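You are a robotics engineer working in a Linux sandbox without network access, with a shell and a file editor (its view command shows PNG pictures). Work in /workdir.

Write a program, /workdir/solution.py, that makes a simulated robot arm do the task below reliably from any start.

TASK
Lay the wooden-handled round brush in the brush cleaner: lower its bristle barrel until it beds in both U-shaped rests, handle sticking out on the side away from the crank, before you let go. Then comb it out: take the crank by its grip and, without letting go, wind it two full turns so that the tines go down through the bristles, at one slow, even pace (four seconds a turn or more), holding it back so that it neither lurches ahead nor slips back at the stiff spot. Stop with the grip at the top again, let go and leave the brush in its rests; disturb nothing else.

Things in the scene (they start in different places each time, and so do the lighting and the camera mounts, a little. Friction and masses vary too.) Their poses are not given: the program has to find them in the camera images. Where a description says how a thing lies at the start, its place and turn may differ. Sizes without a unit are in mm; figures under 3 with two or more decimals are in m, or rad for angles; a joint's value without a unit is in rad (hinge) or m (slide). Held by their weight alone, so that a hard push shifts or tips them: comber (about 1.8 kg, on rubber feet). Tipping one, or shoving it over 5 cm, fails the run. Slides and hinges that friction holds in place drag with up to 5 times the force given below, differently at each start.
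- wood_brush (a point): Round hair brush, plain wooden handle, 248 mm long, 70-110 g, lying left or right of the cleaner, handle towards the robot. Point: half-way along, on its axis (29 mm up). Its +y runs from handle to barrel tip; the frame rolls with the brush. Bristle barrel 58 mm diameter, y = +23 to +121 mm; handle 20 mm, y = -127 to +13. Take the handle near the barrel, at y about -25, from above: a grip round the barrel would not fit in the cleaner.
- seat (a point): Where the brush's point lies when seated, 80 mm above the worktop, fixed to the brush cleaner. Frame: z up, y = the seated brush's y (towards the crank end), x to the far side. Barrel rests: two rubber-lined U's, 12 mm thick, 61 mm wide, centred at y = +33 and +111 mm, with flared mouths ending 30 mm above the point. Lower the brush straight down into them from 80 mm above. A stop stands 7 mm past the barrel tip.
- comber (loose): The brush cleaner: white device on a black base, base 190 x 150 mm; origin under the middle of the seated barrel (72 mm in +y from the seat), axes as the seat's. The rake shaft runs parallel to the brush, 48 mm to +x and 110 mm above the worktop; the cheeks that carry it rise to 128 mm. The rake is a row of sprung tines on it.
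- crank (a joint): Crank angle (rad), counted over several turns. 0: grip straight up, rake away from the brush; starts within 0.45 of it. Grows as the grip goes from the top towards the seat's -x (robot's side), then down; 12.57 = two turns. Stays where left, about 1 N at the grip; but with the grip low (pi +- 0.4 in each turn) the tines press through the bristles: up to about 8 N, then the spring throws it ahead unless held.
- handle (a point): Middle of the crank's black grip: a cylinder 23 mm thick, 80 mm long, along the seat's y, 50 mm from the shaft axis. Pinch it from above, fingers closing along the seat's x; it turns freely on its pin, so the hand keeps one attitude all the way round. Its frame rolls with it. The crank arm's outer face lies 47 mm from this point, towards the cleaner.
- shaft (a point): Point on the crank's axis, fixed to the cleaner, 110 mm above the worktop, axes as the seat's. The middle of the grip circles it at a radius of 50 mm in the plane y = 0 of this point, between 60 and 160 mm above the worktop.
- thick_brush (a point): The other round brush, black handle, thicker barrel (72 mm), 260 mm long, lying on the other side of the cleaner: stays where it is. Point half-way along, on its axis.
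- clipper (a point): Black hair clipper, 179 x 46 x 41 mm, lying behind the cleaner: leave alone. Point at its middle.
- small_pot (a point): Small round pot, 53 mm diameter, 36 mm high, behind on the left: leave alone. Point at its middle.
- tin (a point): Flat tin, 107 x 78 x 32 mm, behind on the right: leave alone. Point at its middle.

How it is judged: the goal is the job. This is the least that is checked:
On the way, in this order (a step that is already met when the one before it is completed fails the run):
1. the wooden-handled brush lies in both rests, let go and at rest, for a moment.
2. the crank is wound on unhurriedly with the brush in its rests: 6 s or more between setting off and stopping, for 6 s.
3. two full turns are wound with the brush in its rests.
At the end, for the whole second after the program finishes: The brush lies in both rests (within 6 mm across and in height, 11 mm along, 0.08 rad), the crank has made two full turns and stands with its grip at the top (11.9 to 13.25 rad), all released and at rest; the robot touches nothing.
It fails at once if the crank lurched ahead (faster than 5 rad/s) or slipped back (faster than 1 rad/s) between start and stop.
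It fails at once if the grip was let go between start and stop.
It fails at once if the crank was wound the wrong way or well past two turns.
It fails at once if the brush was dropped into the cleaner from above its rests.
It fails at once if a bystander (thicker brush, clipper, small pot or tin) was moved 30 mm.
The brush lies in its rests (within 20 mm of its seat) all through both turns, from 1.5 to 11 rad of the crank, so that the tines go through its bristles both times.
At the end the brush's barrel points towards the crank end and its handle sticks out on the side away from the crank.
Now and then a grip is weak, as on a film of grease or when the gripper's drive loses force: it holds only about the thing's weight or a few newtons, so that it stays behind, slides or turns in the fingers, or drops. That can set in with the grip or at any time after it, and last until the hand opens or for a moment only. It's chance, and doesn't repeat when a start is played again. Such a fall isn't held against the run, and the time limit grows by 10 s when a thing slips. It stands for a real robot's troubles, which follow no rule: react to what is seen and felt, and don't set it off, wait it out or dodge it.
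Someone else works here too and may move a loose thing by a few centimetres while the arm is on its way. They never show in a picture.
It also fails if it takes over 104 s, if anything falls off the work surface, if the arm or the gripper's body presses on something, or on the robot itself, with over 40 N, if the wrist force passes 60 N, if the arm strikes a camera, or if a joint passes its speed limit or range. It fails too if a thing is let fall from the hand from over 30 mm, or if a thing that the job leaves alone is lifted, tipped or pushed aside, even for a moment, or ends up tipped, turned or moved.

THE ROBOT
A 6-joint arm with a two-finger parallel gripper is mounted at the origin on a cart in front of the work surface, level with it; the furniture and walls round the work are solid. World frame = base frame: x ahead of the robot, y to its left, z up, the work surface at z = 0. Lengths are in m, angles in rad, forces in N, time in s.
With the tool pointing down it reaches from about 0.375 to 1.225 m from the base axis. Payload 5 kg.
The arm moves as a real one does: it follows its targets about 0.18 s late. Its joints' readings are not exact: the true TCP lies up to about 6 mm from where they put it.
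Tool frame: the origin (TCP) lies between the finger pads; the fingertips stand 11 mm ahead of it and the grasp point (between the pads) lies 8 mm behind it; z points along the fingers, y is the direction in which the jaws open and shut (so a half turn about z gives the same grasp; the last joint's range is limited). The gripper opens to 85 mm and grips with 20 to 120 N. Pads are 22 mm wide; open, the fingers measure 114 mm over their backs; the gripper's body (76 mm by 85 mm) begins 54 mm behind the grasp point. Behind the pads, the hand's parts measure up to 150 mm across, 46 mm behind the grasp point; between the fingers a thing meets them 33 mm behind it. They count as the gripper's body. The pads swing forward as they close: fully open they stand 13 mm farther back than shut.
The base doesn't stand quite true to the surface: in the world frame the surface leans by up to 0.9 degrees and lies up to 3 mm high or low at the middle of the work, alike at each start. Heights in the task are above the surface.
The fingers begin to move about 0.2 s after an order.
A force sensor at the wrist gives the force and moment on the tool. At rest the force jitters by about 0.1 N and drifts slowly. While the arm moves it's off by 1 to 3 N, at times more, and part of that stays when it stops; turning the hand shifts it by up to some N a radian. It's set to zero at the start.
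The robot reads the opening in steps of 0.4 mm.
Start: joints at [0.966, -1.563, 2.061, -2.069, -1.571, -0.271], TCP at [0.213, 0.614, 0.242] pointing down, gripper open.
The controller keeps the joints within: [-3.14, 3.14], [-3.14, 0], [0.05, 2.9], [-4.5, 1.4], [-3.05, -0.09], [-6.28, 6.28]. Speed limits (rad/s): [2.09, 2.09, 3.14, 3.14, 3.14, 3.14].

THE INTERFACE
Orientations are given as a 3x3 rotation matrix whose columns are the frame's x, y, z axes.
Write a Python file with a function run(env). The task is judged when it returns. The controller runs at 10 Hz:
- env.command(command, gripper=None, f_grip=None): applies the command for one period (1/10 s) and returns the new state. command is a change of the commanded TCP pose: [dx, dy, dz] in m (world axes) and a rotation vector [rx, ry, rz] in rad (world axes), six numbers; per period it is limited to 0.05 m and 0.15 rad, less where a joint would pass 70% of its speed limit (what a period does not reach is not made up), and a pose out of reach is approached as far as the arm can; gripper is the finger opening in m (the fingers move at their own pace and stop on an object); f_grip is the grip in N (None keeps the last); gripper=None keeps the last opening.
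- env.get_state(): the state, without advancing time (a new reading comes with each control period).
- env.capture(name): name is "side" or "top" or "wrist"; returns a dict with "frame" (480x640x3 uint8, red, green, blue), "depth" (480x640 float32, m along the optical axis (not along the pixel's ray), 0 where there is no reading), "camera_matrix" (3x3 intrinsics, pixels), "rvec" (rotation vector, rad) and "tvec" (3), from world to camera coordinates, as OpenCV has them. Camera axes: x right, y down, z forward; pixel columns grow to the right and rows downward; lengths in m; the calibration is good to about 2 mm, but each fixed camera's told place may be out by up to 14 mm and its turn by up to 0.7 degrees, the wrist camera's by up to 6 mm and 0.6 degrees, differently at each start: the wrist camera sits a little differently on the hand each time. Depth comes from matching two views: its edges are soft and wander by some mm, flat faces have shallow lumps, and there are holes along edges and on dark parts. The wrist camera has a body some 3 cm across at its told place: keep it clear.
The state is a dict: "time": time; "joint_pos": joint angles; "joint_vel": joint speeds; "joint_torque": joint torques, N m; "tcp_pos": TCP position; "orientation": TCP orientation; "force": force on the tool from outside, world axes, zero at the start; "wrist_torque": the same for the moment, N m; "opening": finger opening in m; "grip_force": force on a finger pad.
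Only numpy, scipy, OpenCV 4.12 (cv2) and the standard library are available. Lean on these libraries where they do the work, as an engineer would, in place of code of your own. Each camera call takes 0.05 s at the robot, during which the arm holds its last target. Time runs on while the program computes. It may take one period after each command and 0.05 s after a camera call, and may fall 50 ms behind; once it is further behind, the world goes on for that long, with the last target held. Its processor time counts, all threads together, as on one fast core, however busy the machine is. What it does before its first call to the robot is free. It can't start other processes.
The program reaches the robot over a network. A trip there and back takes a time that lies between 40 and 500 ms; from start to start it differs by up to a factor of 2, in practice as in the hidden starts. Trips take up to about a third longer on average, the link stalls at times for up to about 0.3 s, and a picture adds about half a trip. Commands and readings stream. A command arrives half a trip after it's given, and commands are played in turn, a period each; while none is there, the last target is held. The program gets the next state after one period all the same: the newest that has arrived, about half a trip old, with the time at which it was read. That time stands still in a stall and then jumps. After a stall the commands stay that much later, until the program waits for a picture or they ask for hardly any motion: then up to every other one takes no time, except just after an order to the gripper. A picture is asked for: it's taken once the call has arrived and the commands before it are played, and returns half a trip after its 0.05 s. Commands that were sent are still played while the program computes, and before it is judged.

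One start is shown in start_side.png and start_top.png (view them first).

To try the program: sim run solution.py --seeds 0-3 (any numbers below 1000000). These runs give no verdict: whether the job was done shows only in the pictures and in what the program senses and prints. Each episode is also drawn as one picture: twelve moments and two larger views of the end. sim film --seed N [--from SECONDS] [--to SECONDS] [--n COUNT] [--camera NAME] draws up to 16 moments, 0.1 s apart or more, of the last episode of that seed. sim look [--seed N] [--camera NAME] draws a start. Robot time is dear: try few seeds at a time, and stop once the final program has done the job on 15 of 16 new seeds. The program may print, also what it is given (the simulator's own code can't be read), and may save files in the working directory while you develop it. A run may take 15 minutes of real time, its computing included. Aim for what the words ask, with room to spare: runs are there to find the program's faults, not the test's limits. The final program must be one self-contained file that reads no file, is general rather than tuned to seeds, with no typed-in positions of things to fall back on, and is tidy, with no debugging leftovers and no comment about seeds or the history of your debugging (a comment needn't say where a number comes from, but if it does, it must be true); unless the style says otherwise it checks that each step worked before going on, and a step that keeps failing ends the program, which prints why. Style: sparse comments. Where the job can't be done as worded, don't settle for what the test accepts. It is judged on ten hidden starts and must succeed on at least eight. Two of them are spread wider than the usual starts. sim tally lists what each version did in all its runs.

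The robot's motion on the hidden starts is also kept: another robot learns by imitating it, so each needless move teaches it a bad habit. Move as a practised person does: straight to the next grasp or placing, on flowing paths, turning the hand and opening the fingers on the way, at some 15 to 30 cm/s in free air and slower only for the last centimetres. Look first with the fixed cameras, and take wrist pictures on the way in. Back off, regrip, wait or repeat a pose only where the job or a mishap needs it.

View /workdir/start_side.png

View /workdir/start_top.png

```bash
cd /workdir; ls -la; sim --help; sim run --help; sim look --help; sim film --help; nproc; python3 -c "import matplotlib; print(matplotlib.__version__)"; python3 -V
```

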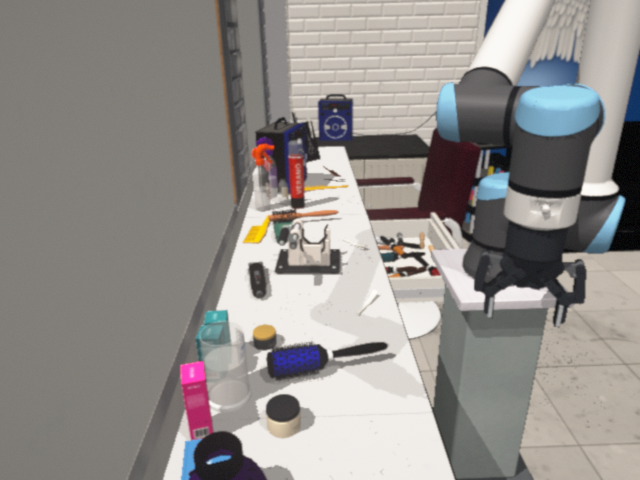

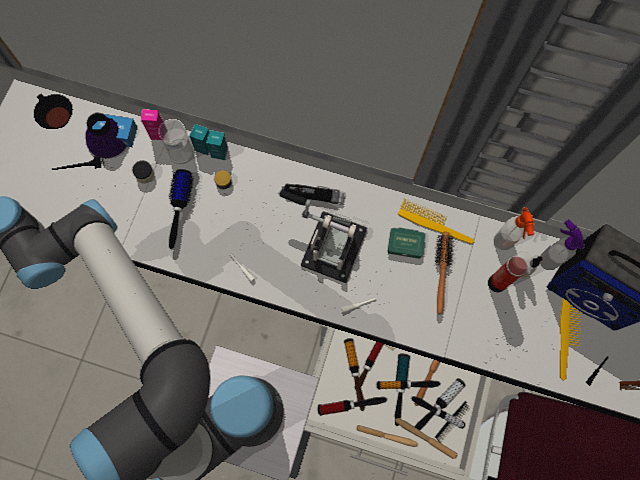

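```text
total 940
drwxr-xr-x  3 agent agent   4096 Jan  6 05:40 .
drwxr-xr-x 23 root  root    4096 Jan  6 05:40 ..
drwxr-xr-x  2 agent agent   4096 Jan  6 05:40 pics
-rw-r--r--  1 agent agent 402299 Jan  1  1970 start_side.png
-rw-r--r--  1 agent agent 542396 Jan  1  1970 start_top.png
usage: sim [-h] {run,look,film,tally} ...

positional arguments:
  {run,look,film,tally}

options:
  -h, --help            show this help message and exit
usage: sim run [-h] [--seeds SEEDS] [--film] program

positional arguments:
  program

options:
  -h, --help     show this help message and exit
  --seeds SEEDS
  --film
usage: sim look [-h] [--seed SEED] [--camera CAMERA]

options:
  -h, --help       show this help message and exit
  --seed SEED
  --camera CAMERA
usage: sim film [-h] [--seed SEED] [--from START] [--to STOP] [--n N]
                [--camera CAMERA]

options:
  -h, --help       show this help message and exit
  --seed SEED
  --from START
  --to STOP
  --n N
  --camera CAMERA
4
Python 3.13.15
Traceback (most recent call last):
  File "<string>", line 1, in <module>
    import matplotlib; print(matplotlib.__version__)
    ^^^^^^^^^^^^^^^^^
ModuleNotFoundError: No module named 'matplotlib'
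```

```bash
cd /workdir; for s in 1 2 3 4 5 6; do sim look --seed $s --camera top; done; sim look --seed 1 --camera wrist; ls pics; sim tally
```

```bash
cd /workdir; mkdir -p data; cat > cap.py <<'E'
import numpy as np, pickle, time, os
def run(env):
    s=env.get_state(); print(s)
    d={'s':s}
    for n in ['top','side','wrist']:
        d[n]=env.capture(n); print(n, env.get_state()['time'])
    print({n:(d[n]['camera_matrix'],d[n]['rvec'],d[n]['tvec']) for n in ['top','side','wrist']})
    pickle.dump(d,open('/workdir/data/cap_%d.pkl'%time.time_ns(),'wb'))
E
sim run cap.py --seeds 0-3; ls data pics
```

```text
picture: /workdir/pics/look_1.png
picture: /workdir/pics/look_2.png
picture: /workdir/pics/look_3.png
picture: /workdir/pics/look_4.png
picture: /workdir/pics/look_5.png
picture: /workdir/pics/look_6.png
picture: /workdir/pics/look_7.png
look_1.png
look_2.png
look_3.png
look_4.png
look_5.png
look_6.png
look_7.png
no runs yet
```

```text
seed 0: ran (1.92 s)
  peaks (forces smoothed over 0.04 s; joint_speed as a share of its limit): {'wrist_N': 0.03, 'joint_speed': 0.0}
  printed:
    {'time': 0.0, 'joint_pos': array([ 0.96599882, -1.56330055,  2.06120221, -2.06879954, -1.57079998,
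           -0.27100322]), 'joint_vel': array([ 2.38936731e-04, -1.88727205e-04, -8.15645339e-04, -6.89872803e-04,
           -1.11483841e-03,  7.95436529e-05]), 'joint_torque': array([ 7.26750626e-01, -4.29152318e+01, -4.11201142e+01, -4.08438502e+00,
            1.62014051e-02,  2.58701370e-03]), 'tcp_pos': array([0.21297462, 0.61413707, 0.24234506]), 'orientation': array([[ 3.27630244e-01,  9.44806022e-01,  6.07491288e-05],
           [ 9.44806019e-01, -3.27630248e-01,  8.14642212e-05],
           [ 9.68711389e-05,  3.07059999e-05, -9.99999995e-01]]), 'force': array([0., 0., 0.]), 'wrist_torque': array([-9.06956475e-05, -1.27611674e-03,  7.71936285e-04]), 'grip_force': 0.0, 'opening': 0.08558}
    top 0.1417
    side 0.375
    wrist 0.5667
    {'top': (array([[653.11531684,   0.        , 310.11555441],
           [  0.        , 653.11531684, 237.62652813],
           [  0.        ,   0.        ,   1.        ]]), array([ 2.31743092, -1.68625729,  0.27898193]), array([-0.16339296,  0.52217935,  1.82663227])), 'side': (array([[479.11784373,   0.        , 317.14609239],
           [  0.        , 479.11784373, 237.36241291],
           [  0.        ,   0.        ,   1.        ]]), array([-1.84143072e-03, -2.60706742e+00,  1.71060207e+00]), array([0.5172023 , 0.09951799, 1.3439537 ])), 'wrist': (array([[358.78093393,   0.        , 321.18997778],
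           [  0.        , 358.78093393, 241.51394591],
           [  0.        ,   0.        ,   1.        ]]), array([-2.83917909,  0.47656551,  0.06464983]), array([-0.01482045,  0.59228406,  0.5497839 ]))}
seed 1: ran (2.09 s)
  peaks (forces smoothed over 0.04 s; joint_speed as a share of its limit): {'wrist_N': 0.03, 'joint_speed': 0.0}
  printed:
    {'time': 0.0, 'joint_pos': array([ 0.96600035, -1.56329914,  2.06120007, -2.06880107, -1.57079955,
           -0.27099916]), 'joint_vel': array([-0.00040134,  0.00026262, -0.00067909, -0.00034306,  0.00066686,
            0.00088743]), 'joint_torque': array([ 7.28202328e-01, -4.29240103e+01, -4.11168009e+01, -4.08339085e+00,
            2.35989532e-02,  6.14328551e-03]), 'tcp_pos': array([0.21297455, 0.61413885, 0.2423457 ]), 'orientation': array([[ 3.27632627e-01,  9.44805196e-01,  6.16773192e-05],
           [ 9.44805193e-01, -3.27632631e-01,  8.35691023e-05],
           [ 9.91640245e-05,  3.08930870e-05, -9.99999995e-01]]), 'force': array([0., 0., 0.]), 'wrist_torque': array([0.01479092, 0.00986004, 0.00557338]), 'grip_force': 0.0, 'opening': 0.08558}
    top 0.1833
    side 0.4417
    wrist 0.7167
    {'top': (array([[653.11531684,   0.        , 310.11555441],
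           [  0.        , 653.11531684, 237.62652813],
           [  0.        ,   0.        ,   1.        ]]), array([ 2.30704951, -1.71230794,  0.25207654]), array([-0.1404572 ,  0.48347139,  1.82880458])), 'side': (array([[479.11784373,   0.        , 317.14609239],
           [  0.        , 479.11784373, 237.36241291],
           [  0.        ,   0.        ,   1.        ]]), array([-0.02409532, -2.62972966,  1.69774518]), array([0.51129418, 0.09726004, 1.36809704])), 'wrist': (array([[358.78093393,   0.        , 321.18997778],
           [  0.        , 358.78093393, 241.51394591],
           [  0.        ,   0.        ,   1.        ]]), array([-2.83917926,  0.47656535,  0.06464978]), array([-0.0148262 ,  0.59228368,  0.54978306]))}
seed 2: ran (1.97 s)
  peaks (forces smoothed over 0.04 s; joint_speed as a share of its limit): {'wrist_N': 0.03, 'joint_speed': 0.0}
  printed:
    {'time': 0.0, 'joint_pos': array([ 0.96600242, -1.56329909,  2.06120105, -2.06879968, -1.57080121,
           -0.27099793]), 'joint_vel': array([-5.16803829e-04, -3.15457880e-04,  7.00360831e-04,  2.95413971e-05,
            2.18217326e-04, -6.01271612e-04]), 'joint_torque': array([ 7.26774675e-01, -4.29299112e+01, -4.11203758e+01, -4.08451848e+00,
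            1.68088430e-02, -4.91293737e-03]), 'tcp_pos': array([0.21297313, 0.61413827, 0.24234488]), 'orientation': array([[ 3.27631839e-01,  9.44805469e-01,  6.16723680e-05],
           [ 9.44805466e-01, -3.27631844e-01,  8.06285318e-05],
           [ 9.63841094e-05,  3.18519163e-05, -9.99999995e-01]]), 'force': array([0., 0., 0.]), 'wrist_torque': array([-0.00022706,  0.0021488 ,  0.00162039]), 'grip_force': 0.0, 'opening': 0.08558}
    top 0.2333
    side 0.4333
    wrist 0.6333
    {'top': (array([[653.11531684,   0.        , 310.11555441],
           [  0.        , 653.11531684, 237.62652813],
           [  0.        ,   0.        ,   1.        ]]), array([ 2.29625321, -1.70623784,  0.2690155 ]), array([-0.15526399,  0.51517009,  1.8593771 ])), 'side': (array([[479.11784373,   0.        , 317.14609239],
           [  0.        , 479.11784373, 237.36241291],
           [  0.        ,   0.        ,   1.        ]]), array([-0.02385512, -2.60872378,  1.68132063]), array([0.55020726, 0.08399292, 1.35481756])), 'wrist': (array([[358.78093393,   0.        , 321.18997778],
           [  0.        , 358.78093393, 241.51394591],
           [  0.        ,   0.        ,   1.        ]]), array([-2.83917915,  0.47656553,  0.06464975]), array([-0.01483685,  0.59228641,  0.54978496]))}
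seed 3: ran (2.02 s)
  peaks (forces smoothed over 0.04 s; joint_speed as a share of its limit): {'wrist_N': 0.03, 'joint_speed': 0.0}
  printed:
    {'time': 0.0, 'joint_pos': array([ 0.96600093, -1.56329937,  2.06119952, -2.06879986, -1.57079748,
           -0.27099997]), 'joint_vel': array([-0.00066928,  0.00056202,  0.0002129 ,  0.00021385, -0.00052572,
           -0.00038384]), 'joint_torque': array([ 7.21171698e-01, -4.29398254e+01, -4.11218839e+01, -4.07700804e+00,
            1.99678515e-02, -1.05075821e-03]), 'tcp_pos': array([0.21297369, 0.61413926, 0.24234603]), 'orientation': array([[ 3.27631319e-01,  9.44805650e-01,  5.97293926e-05],
           [ 9.44805646e-01, -3.27631323e-01,  8.43802917e-05],
           [ 9.92921962e-05,  2.87870412e-05, -9.99999995e-01]]), 'force': array([0., 0., 0.]), 'wrist_torque': array([-0.01164407,  0.00182378,  0.00887657]), 'grip_force': 0.0, 'opening': 0.08558}
    top 0.175
    side 0.425
    wrist 0.6583
    {'top': (array([[653.11531684,   0.        , 310.11555441],
           [  0.        , 653.11531684, 237.62652813],
           [  0.        ,   0.        ,   1.        ]]), array([ 2.34361647, -1.66913077,  0.26821972]), array([-0.18374361,  0.49295931,  1.85563055])), 'side': (array([[479.11784373,   0.        , 317.14609239],
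           [  0.        , 479.11784373, 237.36241291],
           [  0.        ,   0.        ,   1.        ]]), array([ 0.0527585 , -2.62724841,  1.7022663 ]), array([0.5239706 , 0.11732738, 1.3531476 ])), 'wrist': (array([[358.78093393,   0.        , 321.18997778],
           [  0.        , 358.78093393, 241.51394591],
           [  0.        ,   0.        ,   1.        ]]), array([-2.83917918,  0.47656525,  0.06464987]), array([-0.01482555,  0.5922836 ,  0.5497831 ]))}
4 run
data:
cap_1799214069993409025.pkl
cap_1799214070083472879.pkl
cap_1799214070454034447.pkl
cap_1799214070617277257.pkl

pics:
look_1.png
look_2.png
look_3.png
look_4.png
look_5.png
look_6.png
look_7.png
```

```bash
cd /workdir; python3 -c "
import cv2,numpy as np
ims=[cv2.imread('pics/look_%d.png'%i) for i in range(1,7)]
print(ims[0].shape)
cv2.imwrite('m.png',np.vstack([np.hstack(ims[i:i+2]) for i in (0,2,4)]))"
```

View /workdir/m.png

View /workdir/pics/look_7.png

```text
(480, 640, 3)
```

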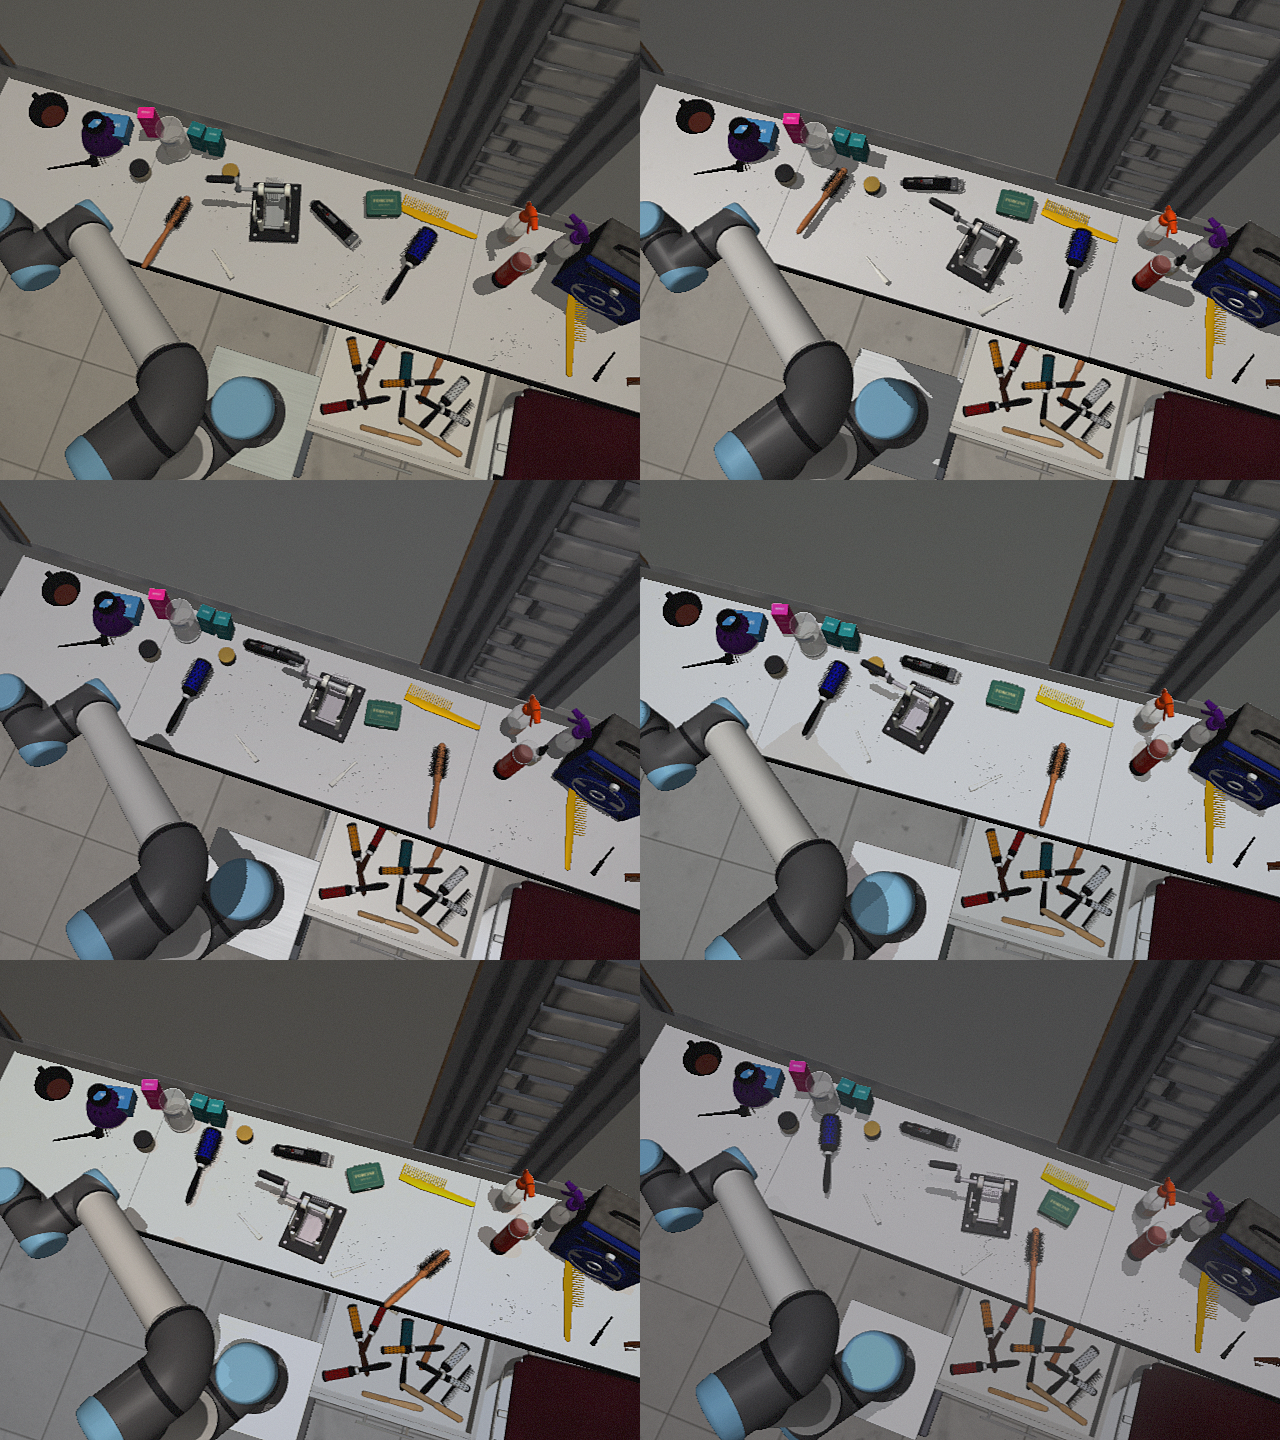

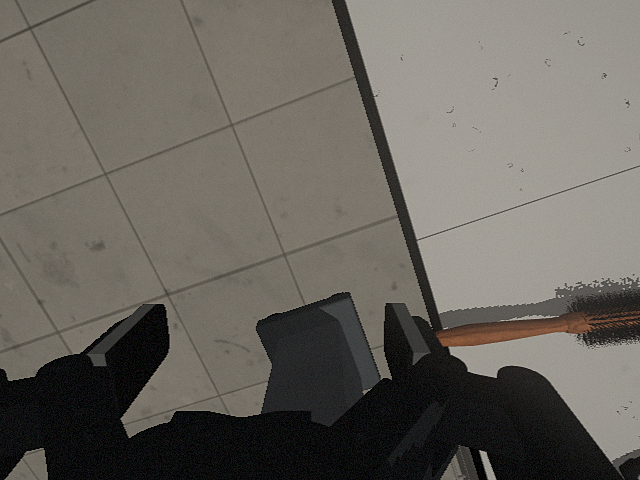

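```bash
cd /workdir; cat > util.py <<'E'
import numpy as np, cv2, pickle, glob
np.set_printoptions(precision=4,suppress=True,linewidth=160)
def cloud(c):
    K=c['camera_matrix'];R=cv2.Rodrigues(np.array(c['rvec'],float))[0];t=np.ravel(c['tvec'])
    v,u=np.mgrid[:480,:640];d=c['depth']
    P=np.stack([(u-K[0,2])/K[0,0]*d,(v-K[1,2])/K[1,1]*d,d],-1)
    return (P-t)@R, d>0
def campose(c):
    R=cv2.Rodrigues(np.array(c['rvec'],float))[0];return R.T,-R.T@np.ravel(c['tvec'])
def hcol(z,ok,lo=-0.01,hi=0.18):
    im=cv2.applyColorMap(np.clip((z-lo)/(hi-lo)*255,0,255).astype(np.uint8),cv2.COLORMAP_TURBO);im[~ok]=0;return im
E
python3 -c "
from util import *
fs=sorted(glob.glob('data/cap*'))
rows=[]
for f in fs:
    d=pickle.load(open(f,'rb'))
    for n in ['top','side','wrist']: print(n,campose(d[n])[1])
    R,p=campose(d['wrist']);s=d['s'];print(s['orientation'].T@R,s['orientation'].T@(p-s['tcp_pos']))
    P,ok=cloud(d['top'])
    a=d['top']['frame'][...,::-1];b=hcol(P[...,2],ok)
    rows.append(np.hstack([cv2.resize(x[130:330,130:500],None,fx=2.2,fy=2.2,interpolation=cv2.INTER_NEAREST) for x in (a,b)]))
    for uv in [(140,255),(400,330),(250,160),(450,225),(110,240),(480,350)]: print(uv,P[uv[1],uv[0]])
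cv2.imwrite('m.png',np.vstack(rows))
"
```

View /workdir/m.png

```text
top [-0.039  -0.1993  1.918 ]
side [0.4894 1.2043 0.6553]
wrist [0.248  0.6717 0.3749]
[[ 0.0011 -0.9649 -0.2627]
 [ 1.      0.0012 -0.0004]
 [ 0.0007 -0.2627  0.9649]] [ 0.0659  0.0143 -0.1326]
(140, 255) [0.3256 0.4663 0.0064]
(400, 330) [ 0.363  -0.3478  0.0137]
(250, 160) [0.7144 0.2513 0.0491]
(450, 225) [ 0.728  -0.4011  0.0085]
(110, 240) [0.2187 0.326  0.6169]
(480, 350) [ 0.3838 -0.5851  0.0101]
top [-0.0534 -0.1993  1.9246]
side [0.5151 1.2032 0.6575]
wrist [0.2481 0.6717 0.3749]
[[ 0.0011 -0.9649 -0.2627]
 [ 1.      0.0012 -0.0004]
 [ 0.0007 -0.2627  0.9649]] [ 0.0659  0.0143 -0.1326]
(140, 255) [0.3568 0.4916 0.0141]
(400, 330) [ 0.361  -0.329   0.0175]
(250, 160) [0.7603 0.2713 0.008 ]
(450, 225) [ 0.7228 -0.3957  0.0186]
(110, 240) [0.2387 0.3443 0.6232]
(480, 350) [ 0.3749 -0.569   0.0006]
top [-0.0462 -0.1879  1.8869]
side [0.5077 1.2033 0.6609]
wrist [0.248  0.6717 0.3749]
[[ 0.0011 -0.9649 -0.2627]
 [ 1.      0.0012 -0.0004]
 [ 0.0007 -0.2627  0.9649]] [ 0.0659  0.0143 -0.1326]
(140, 255) [ 0.3287  0.4951 -0.0153]
(400, 330) [ 0.3367 -0.3195 -0.0229]
(250, 160) [ 0.7191  0.2713 -0.0029]
(450, 225) [ 0.6846 -0.3819  0.0066]
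(110, 240) [-0.0462 -0.1879  1.8869]
(480, 350) [ 0.3464 -0.5551 -0.0191]
top [-0.0362 -0.1803  1.8979]
side [0.4902 1.1992 0.6365]
wrist [0.248  0.6717 0.3749]
[[ 0.0011 -0.9649 -0.2627]
 [ 1.      0.0012 -0.0004]
 [ 0.0007 -0.2627  0.9649]] [ 0.0659  0.0143 -0.1326]
(140, 255) [0.361  0.4859 0.0078]
(400, 330) [ 0.3842 -0.3242  0.    ]
(250, 160) [0.7579 0.2732 0.0164]
(450, 225) [ 0.7464 -0.3843  0.0014]
(110, 240) [0.2463 0.3471 0.6062]
(480, 350) [ 0.3961 -0.5578  0.0136]
```

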